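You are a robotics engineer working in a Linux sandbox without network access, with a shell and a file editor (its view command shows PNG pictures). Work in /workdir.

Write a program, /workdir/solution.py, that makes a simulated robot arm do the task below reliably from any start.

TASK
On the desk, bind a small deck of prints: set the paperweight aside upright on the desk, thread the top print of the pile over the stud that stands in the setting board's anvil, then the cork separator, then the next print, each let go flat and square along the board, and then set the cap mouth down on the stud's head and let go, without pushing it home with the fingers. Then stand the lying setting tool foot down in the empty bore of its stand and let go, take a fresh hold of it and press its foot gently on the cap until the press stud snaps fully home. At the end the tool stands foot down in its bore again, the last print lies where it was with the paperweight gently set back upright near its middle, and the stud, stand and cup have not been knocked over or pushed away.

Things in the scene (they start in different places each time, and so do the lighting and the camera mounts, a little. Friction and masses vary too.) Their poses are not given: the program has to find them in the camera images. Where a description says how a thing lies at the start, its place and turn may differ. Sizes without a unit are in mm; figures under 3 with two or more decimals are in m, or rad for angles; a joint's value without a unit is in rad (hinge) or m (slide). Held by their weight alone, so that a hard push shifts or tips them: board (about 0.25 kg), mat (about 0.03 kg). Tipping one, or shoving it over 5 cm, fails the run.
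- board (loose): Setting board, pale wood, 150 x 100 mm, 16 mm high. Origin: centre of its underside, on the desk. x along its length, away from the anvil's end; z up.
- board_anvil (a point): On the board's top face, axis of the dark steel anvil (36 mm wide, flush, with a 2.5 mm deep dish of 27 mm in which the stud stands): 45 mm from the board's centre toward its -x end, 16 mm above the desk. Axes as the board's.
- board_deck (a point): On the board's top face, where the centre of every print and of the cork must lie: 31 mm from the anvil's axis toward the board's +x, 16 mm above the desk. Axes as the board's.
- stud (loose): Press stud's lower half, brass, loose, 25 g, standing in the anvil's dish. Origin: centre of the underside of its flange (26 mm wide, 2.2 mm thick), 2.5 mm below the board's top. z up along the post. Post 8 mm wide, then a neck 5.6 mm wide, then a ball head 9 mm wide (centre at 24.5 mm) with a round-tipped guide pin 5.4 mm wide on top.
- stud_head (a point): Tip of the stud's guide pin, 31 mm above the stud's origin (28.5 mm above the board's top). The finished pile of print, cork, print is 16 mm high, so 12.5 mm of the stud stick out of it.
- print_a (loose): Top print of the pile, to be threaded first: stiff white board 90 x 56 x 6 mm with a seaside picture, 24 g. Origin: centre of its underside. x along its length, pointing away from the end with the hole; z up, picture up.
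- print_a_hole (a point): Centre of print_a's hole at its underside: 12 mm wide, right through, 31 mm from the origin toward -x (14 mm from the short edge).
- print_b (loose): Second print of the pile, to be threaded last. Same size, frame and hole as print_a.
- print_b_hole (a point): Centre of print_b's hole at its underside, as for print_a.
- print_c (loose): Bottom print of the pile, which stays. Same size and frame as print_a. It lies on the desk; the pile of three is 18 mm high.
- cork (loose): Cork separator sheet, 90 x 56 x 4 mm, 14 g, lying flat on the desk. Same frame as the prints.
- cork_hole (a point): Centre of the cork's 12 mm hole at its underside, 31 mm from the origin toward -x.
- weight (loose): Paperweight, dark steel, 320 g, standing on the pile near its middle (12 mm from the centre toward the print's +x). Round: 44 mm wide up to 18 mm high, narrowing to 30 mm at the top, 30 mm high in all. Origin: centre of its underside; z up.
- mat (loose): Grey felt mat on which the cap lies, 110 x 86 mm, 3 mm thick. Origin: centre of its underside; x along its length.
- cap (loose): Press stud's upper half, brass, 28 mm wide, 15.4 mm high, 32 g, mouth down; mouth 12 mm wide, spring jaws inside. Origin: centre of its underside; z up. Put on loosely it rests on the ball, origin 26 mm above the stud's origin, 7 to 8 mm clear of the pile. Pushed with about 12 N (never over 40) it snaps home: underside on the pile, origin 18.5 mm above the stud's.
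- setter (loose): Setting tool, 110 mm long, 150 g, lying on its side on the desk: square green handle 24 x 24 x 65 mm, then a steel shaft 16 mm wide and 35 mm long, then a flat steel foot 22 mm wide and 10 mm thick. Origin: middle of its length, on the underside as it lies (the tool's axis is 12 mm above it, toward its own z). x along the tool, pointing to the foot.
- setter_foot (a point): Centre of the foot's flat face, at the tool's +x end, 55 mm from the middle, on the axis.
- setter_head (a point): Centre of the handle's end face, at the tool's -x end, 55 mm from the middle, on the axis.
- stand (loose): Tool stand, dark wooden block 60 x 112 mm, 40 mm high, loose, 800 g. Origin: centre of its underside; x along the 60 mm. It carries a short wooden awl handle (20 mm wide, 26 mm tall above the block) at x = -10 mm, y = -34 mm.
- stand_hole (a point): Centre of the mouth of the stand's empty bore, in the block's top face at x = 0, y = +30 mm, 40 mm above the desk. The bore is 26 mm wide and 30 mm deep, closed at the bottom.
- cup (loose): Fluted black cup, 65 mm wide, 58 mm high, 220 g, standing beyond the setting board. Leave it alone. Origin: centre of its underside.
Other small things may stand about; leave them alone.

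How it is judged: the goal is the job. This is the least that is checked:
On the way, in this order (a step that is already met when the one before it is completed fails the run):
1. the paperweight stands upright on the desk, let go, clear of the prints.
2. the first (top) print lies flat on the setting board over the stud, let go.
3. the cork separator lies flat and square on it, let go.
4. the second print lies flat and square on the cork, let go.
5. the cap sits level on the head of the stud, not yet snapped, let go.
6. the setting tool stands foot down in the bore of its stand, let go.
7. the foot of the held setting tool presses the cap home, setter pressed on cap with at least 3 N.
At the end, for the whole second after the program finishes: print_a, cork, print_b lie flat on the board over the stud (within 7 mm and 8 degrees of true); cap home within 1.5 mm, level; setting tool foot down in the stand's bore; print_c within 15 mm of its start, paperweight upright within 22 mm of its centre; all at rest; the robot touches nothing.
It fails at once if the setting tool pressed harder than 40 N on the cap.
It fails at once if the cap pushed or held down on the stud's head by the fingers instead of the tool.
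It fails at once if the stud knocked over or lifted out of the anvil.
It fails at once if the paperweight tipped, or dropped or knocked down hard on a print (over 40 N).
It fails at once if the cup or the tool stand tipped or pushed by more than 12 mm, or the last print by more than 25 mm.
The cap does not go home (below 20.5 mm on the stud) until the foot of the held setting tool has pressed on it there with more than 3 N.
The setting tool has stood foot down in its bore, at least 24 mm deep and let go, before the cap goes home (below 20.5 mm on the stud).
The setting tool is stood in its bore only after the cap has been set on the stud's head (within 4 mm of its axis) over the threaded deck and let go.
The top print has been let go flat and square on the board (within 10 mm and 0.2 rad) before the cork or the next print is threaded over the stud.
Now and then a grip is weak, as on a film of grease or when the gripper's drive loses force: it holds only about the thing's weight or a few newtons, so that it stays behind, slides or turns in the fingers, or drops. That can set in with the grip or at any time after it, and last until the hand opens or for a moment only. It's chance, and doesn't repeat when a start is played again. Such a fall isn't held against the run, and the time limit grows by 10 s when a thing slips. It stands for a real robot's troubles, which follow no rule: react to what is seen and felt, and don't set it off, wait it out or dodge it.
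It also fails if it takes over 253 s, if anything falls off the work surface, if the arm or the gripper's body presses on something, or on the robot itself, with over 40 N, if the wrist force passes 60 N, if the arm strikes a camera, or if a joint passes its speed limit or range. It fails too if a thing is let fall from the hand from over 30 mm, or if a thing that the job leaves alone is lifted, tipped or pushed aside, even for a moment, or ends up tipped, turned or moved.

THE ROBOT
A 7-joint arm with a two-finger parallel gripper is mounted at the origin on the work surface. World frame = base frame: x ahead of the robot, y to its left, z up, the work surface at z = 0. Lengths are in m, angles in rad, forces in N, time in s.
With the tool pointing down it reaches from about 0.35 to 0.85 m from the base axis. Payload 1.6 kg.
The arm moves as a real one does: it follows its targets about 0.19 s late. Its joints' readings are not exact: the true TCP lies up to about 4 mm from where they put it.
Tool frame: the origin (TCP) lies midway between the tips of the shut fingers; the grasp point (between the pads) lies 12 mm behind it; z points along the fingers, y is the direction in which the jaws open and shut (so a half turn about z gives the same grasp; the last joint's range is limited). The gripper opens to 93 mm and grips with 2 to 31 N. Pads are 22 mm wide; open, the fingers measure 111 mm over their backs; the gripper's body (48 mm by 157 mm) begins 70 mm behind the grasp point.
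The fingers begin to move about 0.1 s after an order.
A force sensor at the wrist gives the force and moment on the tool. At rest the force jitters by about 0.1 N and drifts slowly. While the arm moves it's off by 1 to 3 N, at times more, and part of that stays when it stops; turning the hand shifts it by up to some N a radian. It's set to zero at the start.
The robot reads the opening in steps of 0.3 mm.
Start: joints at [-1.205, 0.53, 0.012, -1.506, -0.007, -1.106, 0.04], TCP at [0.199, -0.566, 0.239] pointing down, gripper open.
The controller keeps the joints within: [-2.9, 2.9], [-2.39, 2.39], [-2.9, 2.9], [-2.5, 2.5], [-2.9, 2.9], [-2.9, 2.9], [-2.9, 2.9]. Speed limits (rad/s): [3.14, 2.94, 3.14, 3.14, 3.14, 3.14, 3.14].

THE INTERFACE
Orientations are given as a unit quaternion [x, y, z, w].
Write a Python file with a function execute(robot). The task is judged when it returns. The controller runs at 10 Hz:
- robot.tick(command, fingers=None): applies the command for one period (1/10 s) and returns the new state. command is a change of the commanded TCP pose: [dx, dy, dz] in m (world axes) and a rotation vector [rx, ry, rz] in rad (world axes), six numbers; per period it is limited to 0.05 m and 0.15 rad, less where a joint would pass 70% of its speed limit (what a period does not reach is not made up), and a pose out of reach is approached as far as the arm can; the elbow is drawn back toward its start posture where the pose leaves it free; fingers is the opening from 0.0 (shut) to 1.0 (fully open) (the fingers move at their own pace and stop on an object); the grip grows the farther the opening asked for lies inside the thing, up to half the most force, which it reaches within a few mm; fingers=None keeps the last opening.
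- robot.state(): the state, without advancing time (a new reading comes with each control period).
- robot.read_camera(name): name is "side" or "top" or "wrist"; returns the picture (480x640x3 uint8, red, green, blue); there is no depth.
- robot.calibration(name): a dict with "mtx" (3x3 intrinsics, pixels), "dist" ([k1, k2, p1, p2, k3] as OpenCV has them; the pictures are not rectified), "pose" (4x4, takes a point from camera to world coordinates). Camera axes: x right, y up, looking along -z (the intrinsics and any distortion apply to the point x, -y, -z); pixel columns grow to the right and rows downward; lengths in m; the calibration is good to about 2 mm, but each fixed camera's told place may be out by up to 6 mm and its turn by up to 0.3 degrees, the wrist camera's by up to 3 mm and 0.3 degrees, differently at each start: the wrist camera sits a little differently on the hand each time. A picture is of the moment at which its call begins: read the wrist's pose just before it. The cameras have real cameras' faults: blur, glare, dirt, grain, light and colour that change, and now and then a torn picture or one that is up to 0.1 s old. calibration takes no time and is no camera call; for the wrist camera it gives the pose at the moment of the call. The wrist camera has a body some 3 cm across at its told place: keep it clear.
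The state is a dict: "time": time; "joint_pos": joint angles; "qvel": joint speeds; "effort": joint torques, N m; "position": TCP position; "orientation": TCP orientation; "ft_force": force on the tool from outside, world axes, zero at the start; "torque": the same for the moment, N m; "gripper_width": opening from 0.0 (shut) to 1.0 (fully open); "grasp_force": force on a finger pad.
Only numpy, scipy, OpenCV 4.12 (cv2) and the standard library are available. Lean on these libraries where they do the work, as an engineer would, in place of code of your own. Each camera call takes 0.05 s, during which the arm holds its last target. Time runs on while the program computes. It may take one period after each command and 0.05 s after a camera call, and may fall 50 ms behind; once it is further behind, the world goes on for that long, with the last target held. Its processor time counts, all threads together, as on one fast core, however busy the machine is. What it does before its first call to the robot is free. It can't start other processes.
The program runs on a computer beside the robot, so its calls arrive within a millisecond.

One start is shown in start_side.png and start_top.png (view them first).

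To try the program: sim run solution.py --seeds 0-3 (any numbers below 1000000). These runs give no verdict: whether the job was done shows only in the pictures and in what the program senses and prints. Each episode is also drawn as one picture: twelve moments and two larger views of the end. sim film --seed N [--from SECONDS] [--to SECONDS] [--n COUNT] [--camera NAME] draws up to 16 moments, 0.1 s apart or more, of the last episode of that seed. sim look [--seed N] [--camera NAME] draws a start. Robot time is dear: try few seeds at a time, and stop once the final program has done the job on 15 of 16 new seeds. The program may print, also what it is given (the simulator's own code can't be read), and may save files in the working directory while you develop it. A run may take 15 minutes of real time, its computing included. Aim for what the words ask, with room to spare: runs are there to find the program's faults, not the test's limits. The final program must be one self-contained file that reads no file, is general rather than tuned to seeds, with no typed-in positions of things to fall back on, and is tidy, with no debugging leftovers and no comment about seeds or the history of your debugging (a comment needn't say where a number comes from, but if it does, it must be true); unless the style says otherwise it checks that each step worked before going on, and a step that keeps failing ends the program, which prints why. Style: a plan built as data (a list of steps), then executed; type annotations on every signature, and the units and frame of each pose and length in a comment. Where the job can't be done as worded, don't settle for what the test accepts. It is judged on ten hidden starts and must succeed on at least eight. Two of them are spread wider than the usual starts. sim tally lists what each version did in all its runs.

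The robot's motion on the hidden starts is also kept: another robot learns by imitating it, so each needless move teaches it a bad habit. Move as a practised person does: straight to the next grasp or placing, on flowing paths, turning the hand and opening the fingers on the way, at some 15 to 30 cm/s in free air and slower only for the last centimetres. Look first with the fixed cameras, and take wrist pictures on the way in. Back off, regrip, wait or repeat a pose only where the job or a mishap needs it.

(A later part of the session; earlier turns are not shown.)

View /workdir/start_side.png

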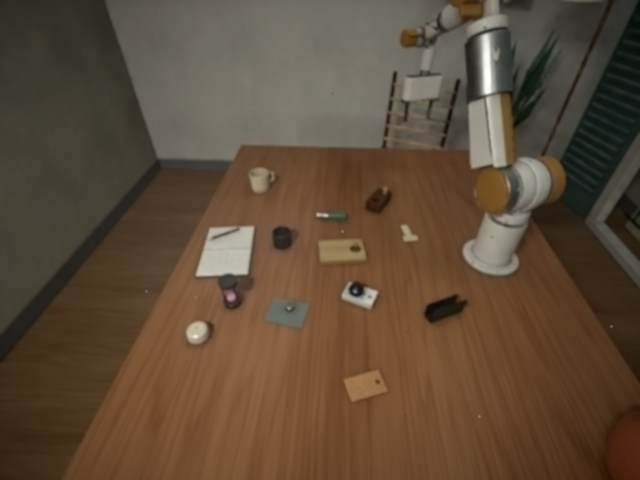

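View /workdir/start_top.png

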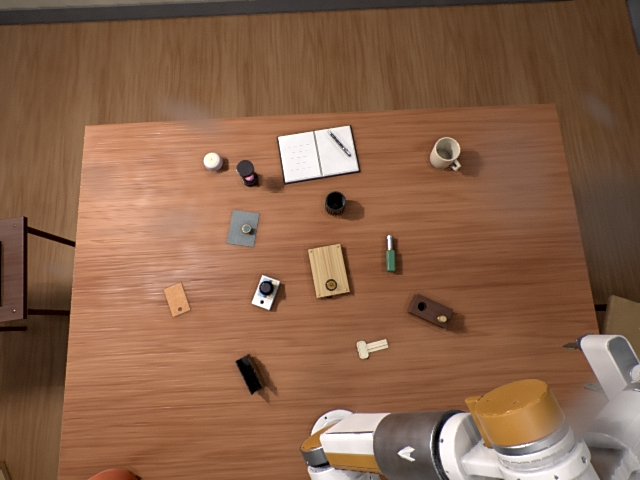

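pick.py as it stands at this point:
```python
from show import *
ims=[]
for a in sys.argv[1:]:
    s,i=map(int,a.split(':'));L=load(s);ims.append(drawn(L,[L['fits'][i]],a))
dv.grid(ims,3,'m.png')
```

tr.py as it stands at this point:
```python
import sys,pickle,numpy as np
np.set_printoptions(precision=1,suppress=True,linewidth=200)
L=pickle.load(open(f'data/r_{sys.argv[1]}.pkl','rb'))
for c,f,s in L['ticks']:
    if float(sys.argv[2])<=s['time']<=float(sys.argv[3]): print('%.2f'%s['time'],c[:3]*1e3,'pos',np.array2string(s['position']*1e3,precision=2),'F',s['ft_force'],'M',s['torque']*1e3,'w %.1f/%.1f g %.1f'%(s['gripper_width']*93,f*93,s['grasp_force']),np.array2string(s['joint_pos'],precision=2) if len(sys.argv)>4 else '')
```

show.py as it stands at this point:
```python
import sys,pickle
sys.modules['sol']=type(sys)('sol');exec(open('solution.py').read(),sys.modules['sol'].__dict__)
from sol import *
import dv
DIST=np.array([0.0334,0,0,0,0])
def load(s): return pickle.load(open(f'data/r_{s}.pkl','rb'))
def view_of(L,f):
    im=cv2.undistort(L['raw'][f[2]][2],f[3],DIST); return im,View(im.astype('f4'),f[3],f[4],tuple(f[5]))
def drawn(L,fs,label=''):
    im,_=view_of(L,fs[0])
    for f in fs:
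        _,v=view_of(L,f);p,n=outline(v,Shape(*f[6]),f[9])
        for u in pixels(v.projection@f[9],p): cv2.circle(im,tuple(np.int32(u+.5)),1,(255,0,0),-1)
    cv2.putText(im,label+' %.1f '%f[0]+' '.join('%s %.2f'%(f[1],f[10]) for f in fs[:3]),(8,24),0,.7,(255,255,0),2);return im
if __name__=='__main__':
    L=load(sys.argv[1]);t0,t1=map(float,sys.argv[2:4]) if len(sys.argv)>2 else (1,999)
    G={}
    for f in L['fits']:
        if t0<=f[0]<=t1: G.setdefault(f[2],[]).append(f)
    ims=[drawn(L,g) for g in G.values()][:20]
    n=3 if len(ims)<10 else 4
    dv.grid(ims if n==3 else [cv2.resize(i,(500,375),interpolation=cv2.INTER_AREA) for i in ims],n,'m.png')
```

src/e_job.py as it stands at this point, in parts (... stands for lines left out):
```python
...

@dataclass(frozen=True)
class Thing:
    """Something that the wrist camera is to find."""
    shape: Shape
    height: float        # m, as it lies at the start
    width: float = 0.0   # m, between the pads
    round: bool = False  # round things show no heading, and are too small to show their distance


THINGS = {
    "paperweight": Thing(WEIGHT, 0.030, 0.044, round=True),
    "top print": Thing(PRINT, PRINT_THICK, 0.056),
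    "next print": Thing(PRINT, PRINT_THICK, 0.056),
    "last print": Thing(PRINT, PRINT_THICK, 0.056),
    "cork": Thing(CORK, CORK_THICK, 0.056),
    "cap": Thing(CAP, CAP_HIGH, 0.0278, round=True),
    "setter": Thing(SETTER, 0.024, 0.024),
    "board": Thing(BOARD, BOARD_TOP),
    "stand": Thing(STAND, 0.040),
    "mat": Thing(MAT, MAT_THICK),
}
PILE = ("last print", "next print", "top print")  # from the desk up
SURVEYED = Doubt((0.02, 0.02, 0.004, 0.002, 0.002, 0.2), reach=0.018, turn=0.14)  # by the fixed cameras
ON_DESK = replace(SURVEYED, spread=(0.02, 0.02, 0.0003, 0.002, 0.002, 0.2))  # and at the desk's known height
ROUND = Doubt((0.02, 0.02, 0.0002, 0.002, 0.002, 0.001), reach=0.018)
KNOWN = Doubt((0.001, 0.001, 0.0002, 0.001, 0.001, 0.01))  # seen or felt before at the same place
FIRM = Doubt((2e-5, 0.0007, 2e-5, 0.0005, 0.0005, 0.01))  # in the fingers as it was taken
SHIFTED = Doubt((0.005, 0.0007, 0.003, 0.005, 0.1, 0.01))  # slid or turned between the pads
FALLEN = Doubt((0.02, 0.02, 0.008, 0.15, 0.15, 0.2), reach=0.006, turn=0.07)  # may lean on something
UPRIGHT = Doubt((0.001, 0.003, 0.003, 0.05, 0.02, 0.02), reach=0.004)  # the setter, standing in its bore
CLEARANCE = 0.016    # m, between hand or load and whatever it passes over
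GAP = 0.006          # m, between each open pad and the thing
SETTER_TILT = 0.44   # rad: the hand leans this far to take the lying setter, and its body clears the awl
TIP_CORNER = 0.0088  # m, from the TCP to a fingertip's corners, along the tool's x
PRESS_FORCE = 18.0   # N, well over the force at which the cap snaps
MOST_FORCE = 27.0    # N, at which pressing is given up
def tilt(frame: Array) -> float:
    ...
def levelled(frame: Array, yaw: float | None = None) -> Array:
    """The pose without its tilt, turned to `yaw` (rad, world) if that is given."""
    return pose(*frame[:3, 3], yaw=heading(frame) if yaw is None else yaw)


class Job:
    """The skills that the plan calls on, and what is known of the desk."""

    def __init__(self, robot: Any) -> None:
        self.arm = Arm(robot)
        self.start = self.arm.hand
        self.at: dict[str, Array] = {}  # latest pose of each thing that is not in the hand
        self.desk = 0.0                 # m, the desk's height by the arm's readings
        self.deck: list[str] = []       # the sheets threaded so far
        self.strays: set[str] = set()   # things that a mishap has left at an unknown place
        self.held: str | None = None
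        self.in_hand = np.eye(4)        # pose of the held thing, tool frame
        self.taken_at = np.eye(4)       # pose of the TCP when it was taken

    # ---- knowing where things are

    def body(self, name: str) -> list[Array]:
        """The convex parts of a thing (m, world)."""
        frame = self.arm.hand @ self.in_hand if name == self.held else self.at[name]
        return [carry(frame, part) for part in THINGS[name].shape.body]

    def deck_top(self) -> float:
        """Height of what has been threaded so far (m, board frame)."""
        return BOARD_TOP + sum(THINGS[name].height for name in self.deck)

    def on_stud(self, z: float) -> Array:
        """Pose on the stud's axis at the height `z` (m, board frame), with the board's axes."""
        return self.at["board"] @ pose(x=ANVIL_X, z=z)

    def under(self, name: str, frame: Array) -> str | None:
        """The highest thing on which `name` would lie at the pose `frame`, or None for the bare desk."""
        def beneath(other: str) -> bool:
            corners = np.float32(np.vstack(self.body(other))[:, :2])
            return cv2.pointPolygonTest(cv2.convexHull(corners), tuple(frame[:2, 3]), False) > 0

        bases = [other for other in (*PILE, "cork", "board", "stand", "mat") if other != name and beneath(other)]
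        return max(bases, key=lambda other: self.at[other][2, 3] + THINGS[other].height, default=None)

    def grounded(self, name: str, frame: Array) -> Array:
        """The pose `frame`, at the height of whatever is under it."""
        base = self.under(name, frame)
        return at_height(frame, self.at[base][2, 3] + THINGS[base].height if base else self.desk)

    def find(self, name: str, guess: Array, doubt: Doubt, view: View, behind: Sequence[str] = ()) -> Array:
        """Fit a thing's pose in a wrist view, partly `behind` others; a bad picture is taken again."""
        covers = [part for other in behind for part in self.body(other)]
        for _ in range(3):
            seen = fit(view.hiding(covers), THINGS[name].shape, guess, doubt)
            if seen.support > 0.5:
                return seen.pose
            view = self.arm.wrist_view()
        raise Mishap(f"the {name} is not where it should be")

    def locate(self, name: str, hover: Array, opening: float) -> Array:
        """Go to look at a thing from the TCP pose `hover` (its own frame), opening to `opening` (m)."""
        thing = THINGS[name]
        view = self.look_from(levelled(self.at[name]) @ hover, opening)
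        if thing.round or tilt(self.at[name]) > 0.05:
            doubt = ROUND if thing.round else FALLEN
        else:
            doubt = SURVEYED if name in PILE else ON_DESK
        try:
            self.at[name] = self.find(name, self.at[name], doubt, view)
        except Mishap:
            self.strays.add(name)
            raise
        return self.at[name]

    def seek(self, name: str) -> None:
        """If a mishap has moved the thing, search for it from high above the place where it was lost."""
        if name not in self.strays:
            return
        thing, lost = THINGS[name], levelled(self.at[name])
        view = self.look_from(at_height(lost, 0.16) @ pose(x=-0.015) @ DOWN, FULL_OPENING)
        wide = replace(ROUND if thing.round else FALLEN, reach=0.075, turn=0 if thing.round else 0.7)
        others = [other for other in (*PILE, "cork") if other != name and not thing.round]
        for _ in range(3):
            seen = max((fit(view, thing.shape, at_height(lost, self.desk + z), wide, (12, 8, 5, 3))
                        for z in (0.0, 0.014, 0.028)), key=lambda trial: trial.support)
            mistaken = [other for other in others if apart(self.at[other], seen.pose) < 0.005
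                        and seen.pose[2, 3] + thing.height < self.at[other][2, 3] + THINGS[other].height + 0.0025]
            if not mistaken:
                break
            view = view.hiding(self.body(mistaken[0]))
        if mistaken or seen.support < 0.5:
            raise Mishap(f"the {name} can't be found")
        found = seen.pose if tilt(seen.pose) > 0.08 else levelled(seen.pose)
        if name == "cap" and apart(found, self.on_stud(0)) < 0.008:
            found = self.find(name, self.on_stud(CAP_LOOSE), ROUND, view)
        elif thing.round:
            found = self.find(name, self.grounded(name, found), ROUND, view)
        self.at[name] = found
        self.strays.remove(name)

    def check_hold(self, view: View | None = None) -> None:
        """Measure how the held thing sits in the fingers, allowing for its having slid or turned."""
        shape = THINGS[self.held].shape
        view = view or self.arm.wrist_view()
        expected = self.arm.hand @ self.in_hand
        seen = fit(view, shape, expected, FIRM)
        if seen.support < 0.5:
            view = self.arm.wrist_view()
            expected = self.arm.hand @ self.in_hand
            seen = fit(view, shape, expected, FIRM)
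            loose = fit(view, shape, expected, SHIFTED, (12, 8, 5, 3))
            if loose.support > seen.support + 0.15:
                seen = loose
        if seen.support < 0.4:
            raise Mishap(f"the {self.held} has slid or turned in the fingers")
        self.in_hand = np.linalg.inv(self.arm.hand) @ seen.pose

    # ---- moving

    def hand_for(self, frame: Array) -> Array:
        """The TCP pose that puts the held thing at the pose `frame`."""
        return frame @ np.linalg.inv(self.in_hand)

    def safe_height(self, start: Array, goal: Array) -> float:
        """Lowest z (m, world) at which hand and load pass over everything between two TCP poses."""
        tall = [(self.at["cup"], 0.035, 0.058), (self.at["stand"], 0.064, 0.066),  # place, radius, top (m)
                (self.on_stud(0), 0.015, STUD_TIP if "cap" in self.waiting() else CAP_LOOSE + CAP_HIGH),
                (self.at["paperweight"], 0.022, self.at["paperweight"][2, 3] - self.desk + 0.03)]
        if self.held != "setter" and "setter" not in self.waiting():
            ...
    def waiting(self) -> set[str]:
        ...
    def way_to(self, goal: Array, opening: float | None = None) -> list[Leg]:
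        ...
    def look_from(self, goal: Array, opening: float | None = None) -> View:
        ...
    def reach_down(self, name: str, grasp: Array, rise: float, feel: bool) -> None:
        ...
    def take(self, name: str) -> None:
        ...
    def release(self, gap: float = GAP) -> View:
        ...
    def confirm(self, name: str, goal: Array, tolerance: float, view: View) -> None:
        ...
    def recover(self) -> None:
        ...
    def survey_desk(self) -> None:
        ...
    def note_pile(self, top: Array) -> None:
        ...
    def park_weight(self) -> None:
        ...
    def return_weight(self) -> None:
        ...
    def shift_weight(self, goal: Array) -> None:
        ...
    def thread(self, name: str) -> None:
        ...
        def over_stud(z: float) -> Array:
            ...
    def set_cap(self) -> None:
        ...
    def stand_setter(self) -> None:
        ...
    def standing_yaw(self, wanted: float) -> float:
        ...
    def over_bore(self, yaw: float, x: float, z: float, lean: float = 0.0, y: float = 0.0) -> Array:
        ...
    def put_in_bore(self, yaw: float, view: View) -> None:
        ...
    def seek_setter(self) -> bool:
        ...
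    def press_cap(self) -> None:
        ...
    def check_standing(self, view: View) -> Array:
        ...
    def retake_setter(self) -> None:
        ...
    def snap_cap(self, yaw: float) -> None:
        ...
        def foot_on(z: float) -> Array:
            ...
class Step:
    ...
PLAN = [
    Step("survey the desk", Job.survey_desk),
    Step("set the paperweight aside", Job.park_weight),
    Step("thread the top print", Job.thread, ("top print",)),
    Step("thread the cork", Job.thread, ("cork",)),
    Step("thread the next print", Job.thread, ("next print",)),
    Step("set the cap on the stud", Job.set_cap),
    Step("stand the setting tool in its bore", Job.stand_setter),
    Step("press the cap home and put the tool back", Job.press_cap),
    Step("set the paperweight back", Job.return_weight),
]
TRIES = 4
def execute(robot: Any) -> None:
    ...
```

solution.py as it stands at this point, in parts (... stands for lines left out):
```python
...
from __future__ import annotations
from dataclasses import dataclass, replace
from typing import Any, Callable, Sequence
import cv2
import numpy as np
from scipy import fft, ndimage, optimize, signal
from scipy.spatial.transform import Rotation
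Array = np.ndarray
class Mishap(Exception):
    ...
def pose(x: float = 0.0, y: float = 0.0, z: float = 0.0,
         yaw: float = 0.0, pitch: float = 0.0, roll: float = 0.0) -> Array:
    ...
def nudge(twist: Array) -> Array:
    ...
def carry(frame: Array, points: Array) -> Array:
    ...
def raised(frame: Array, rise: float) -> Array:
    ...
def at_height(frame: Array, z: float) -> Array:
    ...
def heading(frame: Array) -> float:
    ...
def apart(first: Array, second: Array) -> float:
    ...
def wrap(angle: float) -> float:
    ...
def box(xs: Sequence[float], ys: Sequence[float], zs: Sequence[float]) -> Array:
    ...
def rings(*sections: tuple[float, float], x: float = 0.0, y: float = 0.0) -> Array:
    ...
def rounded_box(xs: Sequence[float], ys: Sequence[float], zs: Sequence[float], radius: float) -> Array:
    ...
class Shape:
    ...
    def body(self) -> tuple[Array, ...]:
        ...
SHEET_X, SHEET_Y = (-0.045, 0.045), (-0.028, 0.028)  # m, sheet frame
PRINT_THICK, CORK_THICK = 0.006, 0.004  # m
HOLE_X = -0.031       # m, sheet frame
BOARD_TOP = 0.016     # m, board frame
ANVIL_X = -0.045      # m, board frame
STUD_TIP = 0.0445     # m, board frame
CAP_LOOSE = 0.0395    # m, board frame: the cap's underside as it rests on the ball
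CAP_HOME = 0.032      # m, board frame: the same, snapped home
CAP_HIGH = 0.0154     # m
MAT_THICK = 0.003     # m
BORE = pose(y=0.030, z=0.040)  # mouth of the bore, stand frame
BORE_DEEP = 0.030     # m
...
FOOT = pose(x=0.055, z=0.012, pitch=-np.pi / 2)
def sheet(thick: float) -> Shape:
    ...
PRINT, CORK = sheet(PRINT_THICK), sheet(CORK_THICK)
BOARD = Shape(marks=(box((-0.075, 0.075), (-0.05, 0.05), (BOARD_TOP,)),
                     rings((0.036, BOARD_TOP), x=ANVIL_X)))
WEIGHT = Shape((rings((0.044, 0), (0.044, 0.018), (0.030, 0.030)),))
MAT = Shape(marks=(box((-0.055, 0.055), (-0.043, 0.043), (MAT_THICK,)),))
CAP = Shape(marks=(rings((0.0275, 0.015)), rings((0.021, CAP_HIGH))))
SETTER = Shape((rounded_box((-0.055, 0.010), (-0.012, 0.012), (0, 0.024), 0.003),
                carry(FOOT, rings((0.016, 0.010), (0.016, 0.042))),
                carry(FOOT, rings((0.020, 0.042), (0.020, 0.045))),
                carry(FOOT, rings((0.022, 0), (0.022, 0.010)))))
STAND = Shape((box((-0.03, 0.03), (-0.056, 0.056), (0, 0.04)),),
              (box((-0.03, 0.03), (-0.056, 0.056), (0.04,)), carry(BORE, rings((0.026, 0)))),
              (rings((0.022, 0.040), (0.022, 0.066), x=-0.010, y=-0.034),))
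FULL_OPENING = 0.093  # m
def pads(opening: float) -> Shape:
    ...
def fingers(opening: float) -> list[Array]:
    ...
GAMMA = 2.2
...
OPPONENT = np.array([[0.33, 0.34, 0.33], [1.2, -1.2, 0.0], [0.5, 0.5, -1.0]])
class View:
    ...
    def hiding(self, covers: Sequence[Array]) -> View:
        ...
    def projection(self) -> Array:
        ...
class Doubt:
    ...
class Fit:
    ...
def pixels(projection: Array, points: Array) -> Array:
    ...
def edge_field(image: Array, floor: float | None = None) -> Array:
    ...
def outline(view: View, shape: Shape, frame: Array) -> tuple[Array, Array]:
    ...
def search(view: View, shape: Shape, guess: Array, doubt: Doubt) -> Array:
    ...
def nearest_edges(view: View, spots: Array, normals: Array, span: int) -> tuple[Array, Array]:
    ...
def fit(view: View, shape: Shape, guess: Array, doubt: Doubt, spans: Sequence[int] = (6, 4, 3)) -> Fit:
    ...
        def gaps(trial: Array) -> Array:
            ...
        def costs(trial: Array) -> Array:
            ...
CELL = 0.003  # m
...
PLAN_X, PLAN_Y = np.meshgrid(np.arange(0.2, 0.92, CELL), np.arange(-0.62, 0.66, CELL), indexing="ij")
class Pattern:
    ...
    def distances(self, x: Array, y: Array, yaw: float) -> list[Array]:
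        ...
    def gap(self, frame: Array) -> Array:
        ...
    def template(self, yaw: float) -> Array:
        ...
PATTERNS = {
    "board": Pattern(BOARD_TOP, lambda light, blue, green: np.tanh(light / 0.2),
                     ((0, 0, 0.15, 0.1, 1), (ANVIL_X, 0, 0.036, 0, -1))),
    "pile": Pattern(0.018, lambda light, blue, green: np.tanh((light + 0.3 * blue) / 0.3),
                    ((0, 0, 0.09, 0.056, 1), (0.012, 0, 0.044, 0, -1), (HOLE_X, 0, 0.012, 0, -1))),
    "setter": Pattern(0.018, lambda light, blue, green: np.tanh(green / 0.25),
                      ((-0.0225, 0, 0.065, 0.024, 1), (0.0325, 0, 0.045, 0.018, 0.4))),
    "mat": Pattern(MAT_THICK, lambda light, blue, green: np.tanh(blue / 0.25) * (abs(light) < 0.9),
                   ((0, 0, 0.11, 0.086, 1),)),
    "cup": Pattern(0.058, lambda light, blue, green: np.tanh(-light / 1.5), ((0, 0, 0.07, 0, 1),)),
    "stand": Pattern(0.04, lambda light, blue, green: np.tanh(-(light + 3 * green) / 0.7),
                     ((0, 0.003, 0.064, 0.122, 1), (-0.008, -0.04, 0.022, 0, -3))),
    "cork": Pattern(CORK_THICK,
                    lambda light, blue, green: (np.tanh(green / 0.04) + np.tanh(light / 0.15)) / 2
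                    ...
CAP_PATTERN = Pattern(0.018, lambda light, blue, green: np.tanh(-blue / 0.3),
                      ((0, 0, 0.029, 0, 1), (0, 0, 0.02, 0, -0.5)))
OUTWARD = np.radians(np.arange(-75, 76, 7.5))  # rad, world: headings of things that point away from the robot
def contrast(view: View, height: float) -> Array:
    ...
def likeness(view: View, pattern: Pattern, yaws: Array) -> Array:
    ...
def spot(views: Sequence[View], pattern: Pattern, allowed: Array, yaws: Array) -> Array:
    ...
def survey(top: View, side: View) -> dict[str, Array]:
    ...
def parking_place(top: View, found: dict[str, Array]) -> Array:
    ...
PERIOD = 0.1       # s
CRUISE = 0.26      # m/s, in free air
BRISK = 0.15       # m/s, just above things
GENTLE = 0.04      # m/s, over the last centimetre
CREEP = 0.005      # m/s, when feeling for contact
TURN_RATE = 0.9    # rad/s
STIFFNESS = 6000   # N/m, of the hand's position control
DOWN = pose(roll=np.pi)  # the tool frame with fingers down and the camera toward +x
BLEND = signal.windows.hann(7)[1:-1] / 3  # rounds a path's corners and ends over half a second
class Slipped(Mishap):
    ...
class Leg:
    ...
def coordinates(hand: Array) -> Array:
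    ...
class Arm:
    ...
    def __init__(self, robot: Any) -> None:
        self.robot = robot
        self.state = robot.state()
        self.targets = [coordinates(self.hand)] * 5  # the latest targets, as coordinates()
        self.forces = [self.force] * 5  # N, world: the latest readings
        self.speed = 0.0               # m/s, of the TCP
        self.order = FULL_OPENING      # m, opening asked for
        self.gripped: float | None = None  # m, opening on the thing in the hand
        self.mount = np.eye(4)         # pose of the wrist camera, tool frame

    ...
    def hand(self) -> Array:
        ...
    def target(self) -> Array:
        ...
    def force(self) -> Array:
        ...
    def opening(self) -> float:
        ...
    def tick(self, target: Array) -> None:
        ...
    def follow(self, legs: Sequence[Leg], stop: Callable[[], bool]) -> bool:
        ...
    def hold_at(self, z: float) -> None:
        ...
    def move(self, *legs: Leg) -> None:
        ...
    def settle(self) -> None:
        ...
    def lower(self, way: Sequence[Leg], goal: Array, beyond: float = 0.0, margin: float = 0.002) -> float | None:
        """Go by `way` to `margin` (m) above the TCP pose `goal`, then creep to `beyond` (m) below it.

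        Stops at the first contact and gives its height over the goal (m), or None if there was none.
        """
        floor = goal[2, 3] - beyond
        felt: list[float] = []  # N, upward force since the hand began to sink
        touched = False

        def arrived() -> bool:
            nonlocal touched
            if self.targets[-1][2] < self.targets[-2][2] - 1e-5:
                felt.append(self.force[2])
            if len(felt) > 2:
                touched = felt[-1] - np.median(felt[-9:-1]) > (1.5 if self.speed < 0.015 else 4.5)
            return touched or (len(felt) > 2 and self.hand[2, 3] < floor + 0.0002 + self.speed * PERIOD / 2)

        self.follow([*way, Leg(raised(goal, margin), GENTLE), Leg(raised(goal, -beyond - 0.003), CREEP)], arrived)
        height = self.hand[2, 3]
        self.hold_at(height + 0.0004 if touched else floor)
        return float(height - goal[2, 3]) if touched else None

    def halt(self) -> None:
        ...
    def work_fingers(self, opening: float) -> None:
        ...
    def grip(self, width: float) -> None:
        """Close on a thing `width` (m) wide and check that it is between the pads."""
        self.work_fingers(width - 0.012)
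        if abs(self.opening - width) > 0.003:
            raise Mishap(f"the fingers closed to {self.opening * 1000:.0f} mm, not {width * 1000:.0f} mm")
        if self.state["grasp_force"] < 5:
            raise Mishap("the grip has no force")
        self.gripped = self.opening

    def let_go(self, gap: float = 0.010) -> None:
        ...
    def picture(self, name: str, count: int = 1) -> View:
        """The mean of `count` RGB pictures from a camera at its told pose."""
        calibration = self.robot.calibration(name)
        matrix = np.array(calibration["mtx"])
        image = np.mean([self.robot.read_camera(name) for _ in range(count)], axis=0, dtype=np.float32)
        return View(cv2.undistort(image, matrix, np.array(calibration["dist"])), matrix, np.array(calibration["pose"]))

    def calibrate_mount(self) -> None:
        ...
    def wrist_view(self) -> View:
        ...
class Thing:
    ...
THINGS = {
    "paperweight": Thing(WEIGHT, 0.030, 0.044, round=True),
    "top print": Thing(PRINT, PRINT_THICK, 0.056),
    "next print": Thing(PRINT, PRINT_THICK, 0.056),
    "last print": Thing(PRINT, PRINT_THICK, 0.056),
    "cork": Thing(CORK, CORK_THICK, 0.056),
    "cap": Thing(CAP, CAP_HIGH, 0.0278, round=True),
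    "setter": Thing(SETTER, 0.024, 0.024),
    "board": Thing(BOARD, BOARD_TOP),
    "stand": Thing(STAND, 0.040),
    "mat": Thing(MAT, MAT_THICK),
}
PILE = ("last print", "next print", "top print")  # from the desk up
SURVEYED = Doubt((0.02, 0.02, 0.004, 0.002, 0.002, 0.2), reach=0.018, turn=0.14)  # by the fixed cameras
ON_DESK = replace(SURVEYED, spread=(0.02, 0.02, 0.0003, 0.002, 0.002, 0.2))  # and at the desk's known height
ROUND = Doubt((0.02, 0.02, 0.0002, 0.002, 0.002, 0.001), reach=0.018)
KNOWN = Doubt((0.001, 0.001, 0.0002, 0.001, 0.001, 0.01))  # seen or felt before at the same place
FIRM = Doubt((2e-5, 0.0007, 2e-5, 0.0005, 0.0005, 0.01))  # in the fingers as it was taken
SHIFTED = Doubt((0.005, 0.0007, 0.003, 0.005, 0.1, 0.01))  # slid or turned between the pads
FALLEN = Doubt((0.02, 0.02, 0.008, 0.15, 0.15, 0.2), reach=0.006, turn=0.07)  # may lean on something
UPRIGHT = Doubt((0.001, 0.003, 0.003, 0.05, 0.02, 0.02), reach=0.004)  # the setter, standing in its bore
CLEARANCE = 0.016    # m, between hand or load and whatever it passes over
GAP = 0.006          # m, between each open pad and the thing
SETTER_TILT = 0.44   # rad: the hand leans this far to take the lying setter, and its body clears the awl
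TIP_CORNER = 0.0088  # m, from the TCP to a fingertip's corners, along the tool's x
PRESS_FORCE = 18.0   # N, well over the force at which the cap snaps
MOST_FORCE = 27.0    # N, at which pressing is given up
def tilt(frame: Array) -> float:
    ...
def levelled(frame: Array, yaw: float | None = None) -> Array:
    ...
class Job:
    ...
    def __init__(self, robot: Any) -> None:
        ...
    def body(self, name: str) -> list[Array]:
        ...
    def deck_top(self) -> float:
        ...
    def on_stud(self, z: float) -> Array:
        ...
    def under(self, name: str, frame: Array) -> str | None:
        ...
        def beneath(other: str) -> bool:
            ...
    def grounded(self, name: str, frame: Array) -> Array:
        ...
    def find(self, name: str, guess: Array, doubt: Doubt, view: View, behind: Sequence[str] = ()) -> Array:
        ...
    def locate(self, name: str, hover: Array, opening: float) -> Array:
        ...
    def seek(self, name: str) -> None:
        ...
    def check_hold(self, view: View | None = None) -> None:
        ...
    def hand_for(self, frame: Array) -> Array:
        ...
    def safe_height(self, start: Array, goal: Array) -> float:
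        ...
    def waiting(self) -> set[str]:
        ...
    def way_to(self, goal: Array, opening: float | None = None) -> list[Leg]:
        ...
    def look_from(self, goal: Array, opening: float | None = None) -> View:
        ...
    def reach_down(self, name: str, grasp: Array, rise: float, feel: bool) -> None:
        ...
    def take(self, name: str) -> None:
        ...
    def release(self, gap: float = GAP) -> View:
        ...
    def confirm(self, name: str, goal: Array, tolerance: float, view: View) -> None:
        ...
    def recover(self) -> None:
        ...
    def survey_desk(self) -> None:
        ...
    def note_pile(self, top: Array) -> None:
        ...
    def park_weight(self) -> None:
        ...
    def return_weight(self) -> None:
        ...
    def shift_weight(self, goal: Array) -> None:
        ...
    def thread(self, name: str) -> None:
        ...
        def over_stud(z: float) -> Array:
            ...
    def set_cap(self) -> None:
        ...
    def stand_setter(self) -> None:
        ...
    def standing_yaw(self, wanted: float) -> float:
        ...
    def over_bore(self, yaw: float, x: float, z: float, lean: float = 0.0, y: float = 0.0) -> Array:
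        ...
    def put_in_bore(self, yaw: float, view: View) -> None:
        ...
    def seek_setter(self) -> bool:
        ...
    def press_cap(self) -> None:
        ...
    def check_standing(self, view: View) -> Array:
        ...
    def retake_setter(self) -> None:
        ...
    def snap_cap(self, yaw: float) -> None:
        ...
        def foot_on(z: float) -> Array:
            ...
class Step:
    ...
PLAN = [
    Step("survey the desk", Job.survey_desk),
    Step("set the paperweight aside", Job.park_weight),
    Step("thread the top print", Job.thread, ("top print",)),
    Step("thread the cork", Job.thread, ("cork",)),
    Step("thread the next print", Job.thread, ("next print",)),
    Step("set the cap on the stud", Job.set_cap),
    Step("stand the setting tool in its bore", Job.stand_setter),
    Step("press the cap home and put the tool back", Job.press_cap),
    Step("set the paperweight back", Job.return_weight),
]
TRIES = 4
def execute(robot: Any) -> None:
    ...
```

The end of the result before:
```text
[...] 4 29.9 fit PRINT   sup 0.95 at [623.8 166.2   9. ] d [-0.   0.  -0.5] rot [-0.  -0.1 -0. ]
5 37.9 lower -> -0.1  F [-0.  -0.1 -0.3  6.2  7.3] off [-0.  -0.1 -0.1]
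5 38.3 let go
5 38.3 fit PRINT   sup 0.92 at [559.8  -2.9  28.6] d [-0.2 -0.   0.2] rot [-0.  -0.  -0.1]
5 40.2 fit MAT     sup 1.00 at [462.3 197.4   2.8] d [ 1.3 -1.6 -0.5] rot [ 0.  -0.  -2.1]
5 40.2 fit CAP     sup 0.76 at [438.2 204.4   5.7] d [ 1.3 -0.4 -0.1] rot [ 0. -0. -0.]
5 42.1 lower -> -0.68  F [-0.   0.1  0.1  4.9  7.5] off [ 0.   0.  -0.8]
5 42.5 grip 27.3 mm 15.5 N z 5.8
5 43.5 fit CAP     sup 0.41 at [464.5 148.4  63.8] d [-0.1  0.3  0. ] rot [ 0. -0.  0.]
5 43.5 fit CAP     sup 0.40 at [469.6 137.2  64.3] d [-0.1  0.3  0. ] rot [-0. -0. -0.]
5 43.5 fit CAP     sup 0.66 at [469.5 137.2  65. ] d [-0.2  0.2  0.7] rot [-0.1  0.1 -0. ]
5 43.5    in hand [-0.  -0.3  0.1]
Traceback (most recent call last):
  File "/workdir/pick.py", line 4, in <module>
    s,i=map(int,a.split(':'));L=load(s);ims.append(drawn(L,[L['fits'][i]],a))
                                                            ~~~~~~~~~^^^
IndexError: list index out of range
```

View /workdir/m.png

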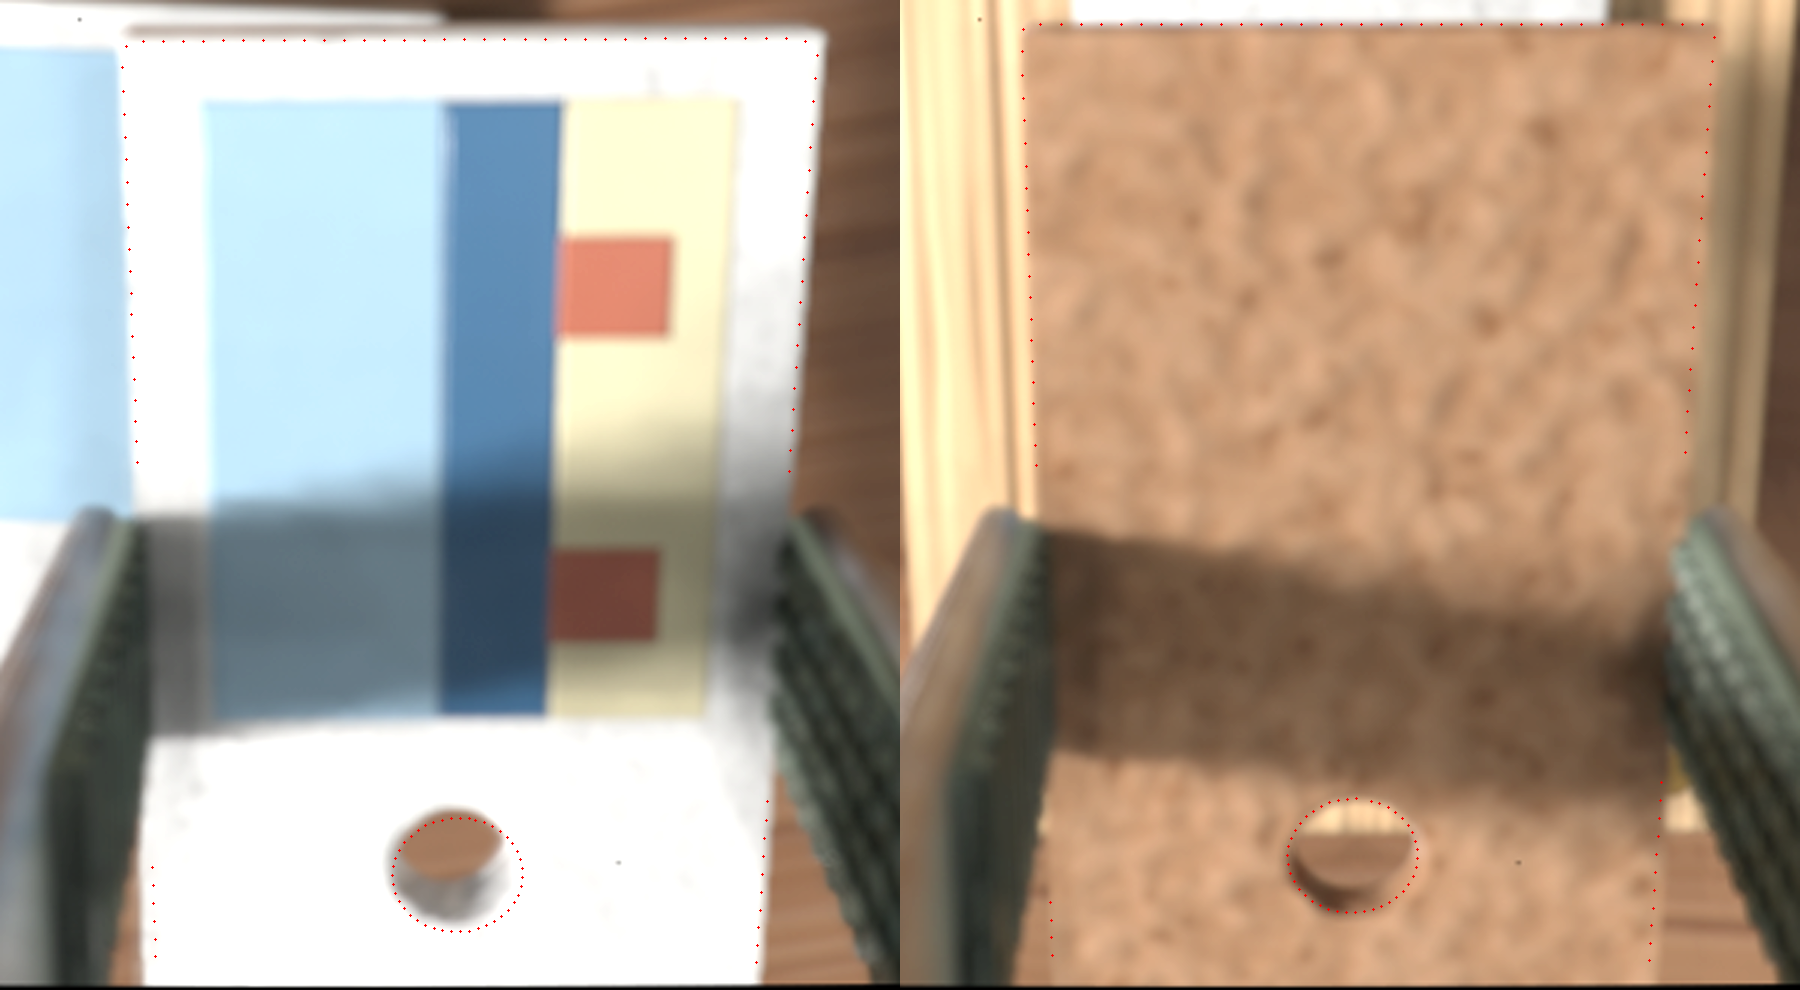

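```bash
cd /workdir; python3 pick.py 9:8 9:7 4:10 4:12 9:38 9:40 8:37 6:17 5:23; python3 tr.py 9 19.7 20.6
```

View /workdir/m.png

```text
19.70 [ 0.   0.  -0.5] pos [618.2  -60.43  19.87] F [-0.2  0.2 -0.5] M [ 0.3  0.  -5.8] w 55.6/44.0 g 9.5 
19.80 [ 0.   0.  -0.5] pos [618.22 -60.43  19.38] F [-0.1  0.2  0.2] M [ -0.1 -23.1  11.3] w 55.6/44.0 g 9.5 
19.90 [ 0.   0.  -0.5] pos [618.24 -60.43  18.96] F [-0.3  0.   0.5] M [17.5  0.6 20.7] w 55.6/44.0 g 9.5 
20.00 [ 0.   0.  -0.5] pos [618.38 -60.58  18.8 ] F [-0.8  0.6  5.7] M [-66.8  13.4  -2.8] w 55.6/44.0 g 10.1 
20.10 [0.  0.  1.8] pos [618.5  -60.72  18.79] F [-0.6  0.5  6.8] M [-31.3  -6.4   8.3] w 55.6/44.0 g 9.6 
20.20 [0. 0. 0.] pos [618.48 -60.73  18.79] F [-0.1  0.3  6. ] M [-75.5 -78.2   7. ] w 55.6/67.6 g 9.4 
20.30 [0. 0. 0.] pos [618.34 -60.11  18.82] F [-0.5  2.   5.3] M [155.3  -8.5  32.8] w 65.5/67.6 g 2.8 
20.40 [0. 0. 0.] pos [618.26 -59.89  18.82] F [-0.8  2.2  5.6] M [165.6 -14.3  26.5] w 67.1/67.6 g 2.9 
20.50 [0. 0. 0.] pos [618.23 -59.78  18.82] F [-0.7  1.7  5.8] M [102.2 -20.4  24.5] w 67.5/67.6 g 3.0
```

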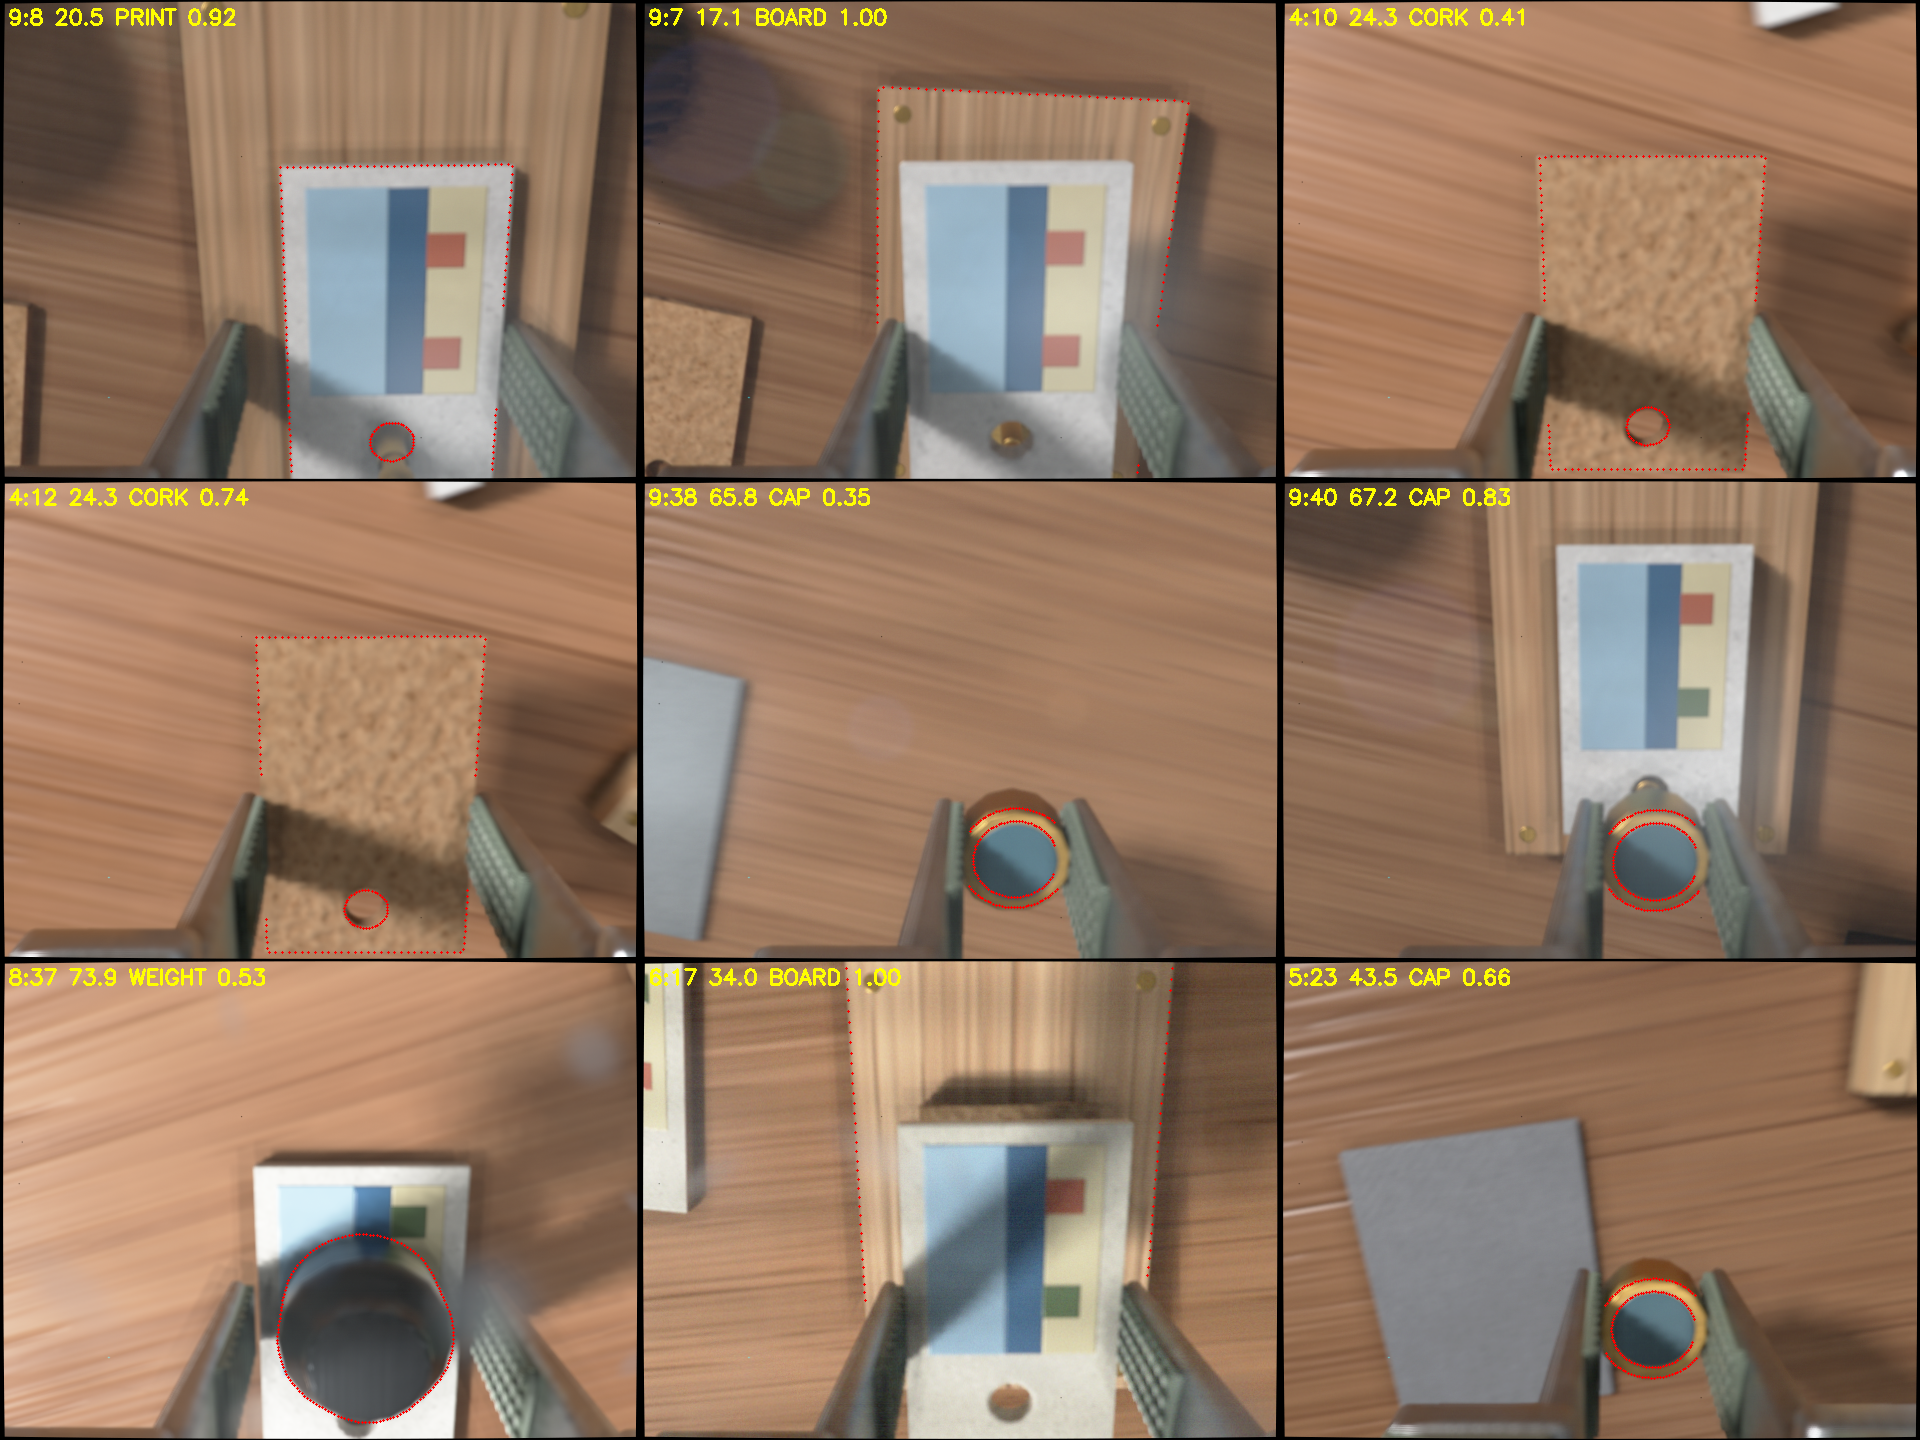

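```bash
cd /workdir; python3 - <<'E'
s=open('src/d_arm.py').read()
s=s.replace('''        self.hold_at(height + 0.0004 if touched else floor)
        return float(height - goal[2, 3]) if touched else None
''','''        if not touched:
            self.hold_at(floor)
            return None
        # Fingers that open or close while they press on something drag it along.
        self.hold_at(height + 0.0008)
        for _ in range(5):
            if self.force[2] - np.median(felt[-9:-1]) < 3:
                break
            self.hold_at(self.targets[-1][2] + 0.0003)
        return float(height - goal[2, 3])
''')
s=s.replace('"grasp_force"] < 5','"grasp_force"] < 3')
s=s.replace('''        return View(cv2.undistort(image, matrix, np.array(calibration["dist"])), matrix, np.array(calibration["pose"]))''','''        if name not in self.lenses:
            self.lenses[name] = cv2.initUndistortRectifyMap(matrix, np.array(calibration["dist"]), None, matrix,
                                                            image.shape[1::-1], cv2.CV_16SC2)
        image = cv2.remap(image, *self.lenses[name], cv2.INTER_LINEAR, borderMode=cv2.BORDER_REPLICATE)
        return View(image, matrix, np.array(calibration["pose"]))''')
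s=s.replace('''        self.mount = np.eye(4) ''','''        self.lenses: dict[str, tuple[Array, Array]] = {}  # each camera's undistortion maps
        self.mount = np.eye(4) ''')
open('src/d_arm.py','w').write(s)
E
cat src/*.py > solution.py; cat > t10.py <<'E'
from show import *
import cProfile,pstats,time
cv2.setNumThreads(1)
for s in range(3,10):
    L=load(s);print(s,[e.split()[3] for t,e in L['ev'] if e.startswith('grip')])
    T=np.array([x[2]['time'] for x in L['ticks']]);d=np.diff(T);print('   ',[(round(float(T[i]),1),round(float(d[i]),2)) for i in np.where(d>.165)[0]])
L=load(7);V=[(view_of(L,f)[1],f) for f in L['fits'][1:]]
p=cProfile.Profile();p.enable()
for v,f in V:
    t=time.time();fit(v,Shape(*f[6]),f[7],Doubt(*f[8]));print(f[1][:3],int((time.time()-t)*1e3),end=' ')
p.disable();pstats.Stats(p).sort_stats('tottime').print_stats(10)
E
python3 t10.py
```

```text
3 ['15.5', '15.5', '15.5', '15.5', '15.5', '15.5', '15.5', '15.5']
    [(13.3, 0.2), (22.2, 0.2), (23.7, 0.2), (71.0, 0.2)]
4 ['15.5', '15.5', '15.5', '15.5', '15.5', '15.5', '15.5', '15.5']
    [(24.3, 0.2), (71.1, 0.2)]
5 ['15.5', '15.5', '15.5', '15.5', '15.5', '15.5', '15.5', '15.5']
    [(43.5, 0.2), (70.8, 0.2)]
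6 ['15.5', '15.5', '15.5', '15.5', '15.5', '15.5', '15.5', '15.5']
    [(66.9, 0.2)]
7 ['15.5', '15.5', '15.5', '15.5', '15.5', '15.5', '15.5', '15.5']
    [(68.4, 0.2)]
8 ['15.5', '15.5', '15.5', '15.5', '15.5', '15.5', '15.5', '15.5']
    [(66.9, 0.2)]
9 ['15.5', '15.5', '15.5', '15.5', '15.5', '15.5', '15.5', '15.5', '15.5', '15.5']
    [(22.6, 0.82), (32.4, 1.45), (65.8, 0.2), (92.7, 0.2)]
PRI 64 WEI 42 WEI 44 PRI 60 PRI 40 PRI 28 BOA 62 PRI 44 COR 66 COR 56 COR 45 BOA 25 COR 41 PRI 62 PRI 31 PRI 31 BOA 23 PRI 40 MAT 53 CAP 41 CAP 29 CAP 29 BOA 25 CAP 45 SET 80 SET 33 SET 35 STA 71 SET 52 SET 48 SET 32 BOA 25 SET 36 SET 47 STA 68 SET 48 WEI 45          488476 function calls (487888 primitive calls) in 1.663 seconds

   Ordered by: internal time
   List reduced from 258 to 10 due to restriction <10>

   ncalls  tottime  percall  cumtime  percall filename:lineno(function)
     4579    0.196    0.000    0.196    0.000 {Rodrigues}
      424    0.089    0.000    0.089    0.000 {remap}
     5870    0.080    0.000    0.080    0.000 <string>:200(pixels)
      202    0.067    0.000    0.271    0.001 <string>:215(outline)
       19    0.059    0.003    0.398    0.021 <string>:245(search)
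     4431    0.058    0.000    0.408    0.000 <string>:305(gaps)
     4320    0.053    0.000    0.544    0.000 <string>:309(costs)
     9988    0.050    0.000    0.050    0.000 {method 'reduce' of 'numpy.ufunc' objects}
      111    0.046    0.000    0.165    0.001 <string>:270(nearest_edges)
```

```bash
cd /workdir; python3 - <<'E'
s=open('src/e_job.py').read()
a=s.index('    def check_hold');b=s.index('    # ---- moving')
s=s[:a]+'''    def check_hold(self, view: View | None = None) -> None:
        """Check how the held thing sits in the fingers, and follow it if it has slid or turned."""
        thing = THINGS[self.held]
        for _ in range(2):
            view = view or self.arm.wrist_view()
            hand = view.camera @ np.linalg.inv(self.arm.mount)
            # A round thing may roll a little between the pads.
            firm = replace(FIRM, spread=(0.001, *FIRM.spread[1:])) if thing.round else FIRM
            seen = fit(view, thing.shape, hand @ self.in_hand, firm)
            support = seen.support
            if support < 0.6:
                loose = fit(view, thing.shape, hand @ self.in_hand, SHIFTED, (12, 8, 5, 3))
                corners = np.vstack(thing.shape.body)
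                moved = np.abs(carry(loose.pose, corners) - carry(seen.pose, corners)).max()
                if moved > 0.003 and loose.support > support + 0.15:
                    seen = loose
                support = max(support, loose.support)
            if support > 0.5:
                self.in_hand = np.linalg.inv(hand) @ seen.pose
                return
            view = None
        raise Mishap(f"the {self.held} has slid or turned in the fingers")

'''+s[b:]
s=s.replace('''    round: bool = False  # round things show no heading, and are too small to show their distance
''','''    round: bool = False  # round things show no heading, and are too small to show their distance
    support: float = 0.5  # share of its outline that must show for it to count as found
''').replace("0.044, round=True)","0.044, round=True, support=0.35)").replace("            if seen.support > 0.5:\n                return seen.pose","            if seen.support > THINGS[name].support:\n                return seen.pose")
open('src/e_job.py','w').write(s)
E
python3 - <<'E'
import pickle,numpy as np
for s in range(3,10):
    L=pickle.load(open(f'/workdir/data/r_{s}.pkl','rb'))
    print(s,[(round(x['time'],1),round(x['grasp_force'],1),round(x['gripper_width']*93,1)) for c,f,x in L['ticks'] if f*93<x['gripper_width']*93-8 and 0<x['grasp_force']<14][:40])
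E
```

```text
3 [(38.0, 0.2, 39.8), (47.1, 0.2, 37.9)]
4 [(41.4, 0.7, 39.8), (51.1, 0.5, 37.9)]
5 [(42.3, 0.3, 39.8), (50.8, 0.1, 37.9)]
6 [(40.5, 0.2, 39.8), (49.0, 0.2, 37.9)]
7 [(22.3, 0.1, 68.1), (40.5, 0.8, 39.8), (49.4, 0.2, 37.9)]
8 [(38.6, 0.6, 39.8), (48.2, 0.0, 37.9)]
9 [(14.0, 12.1, 55.6), (14.1, 9.5, 55.6), (14.2, 9.5, 55.6), (14.3, 9.5, 55.6), (14.4, 9.5, 55.6), (14.5, 9.5, 55.6), (14.6, 9.5, 55.6), (14.7, 9.5, 55.6), (14.8, 9.5, 55.6), (14.9, 9.5, 55.6), (15.0, 9.5, 55.6), (15.1, 9.5, 55.6), (15.2, 9.5, 55.6), (15.3, 9.5, 55.6), (15.4, 9.5, 55.6), (15.5, 9.5, 55.6), (15.7, 9.5, 55.6), (15.8, 9.5, 55.6), (15.8, 9.5, 55.6), (15.9, 9.5, 55.6), (16.1, 9.5, 55.6), (16.1, 9.5, 55.6), (16.2, 9.5, 55.6), (16.4, 9.5, 55.6), (16.4, 9.5, 55.6), (16.6, 9.5, 55.6), (16.6, 9.5, 55.6), (16.8, 9.5, 55.6), (16.9, 9.5, 55.6), (16.9, 9.5, 55.6), (17.1, 9.5, 55.6), (17.1, 9.5, 55.6), (17.3, 9.5, 55.6), (17.4, 9.5, 55.6), (17.5, 9.5, 55.6), (17.6, 9.5, 55.6), (17.7, 9.5, 55.6), (17.8, 9.5, 55.6), (17.9, 9.5, 55.6), (18.0, 9.5, 55.6)]
```

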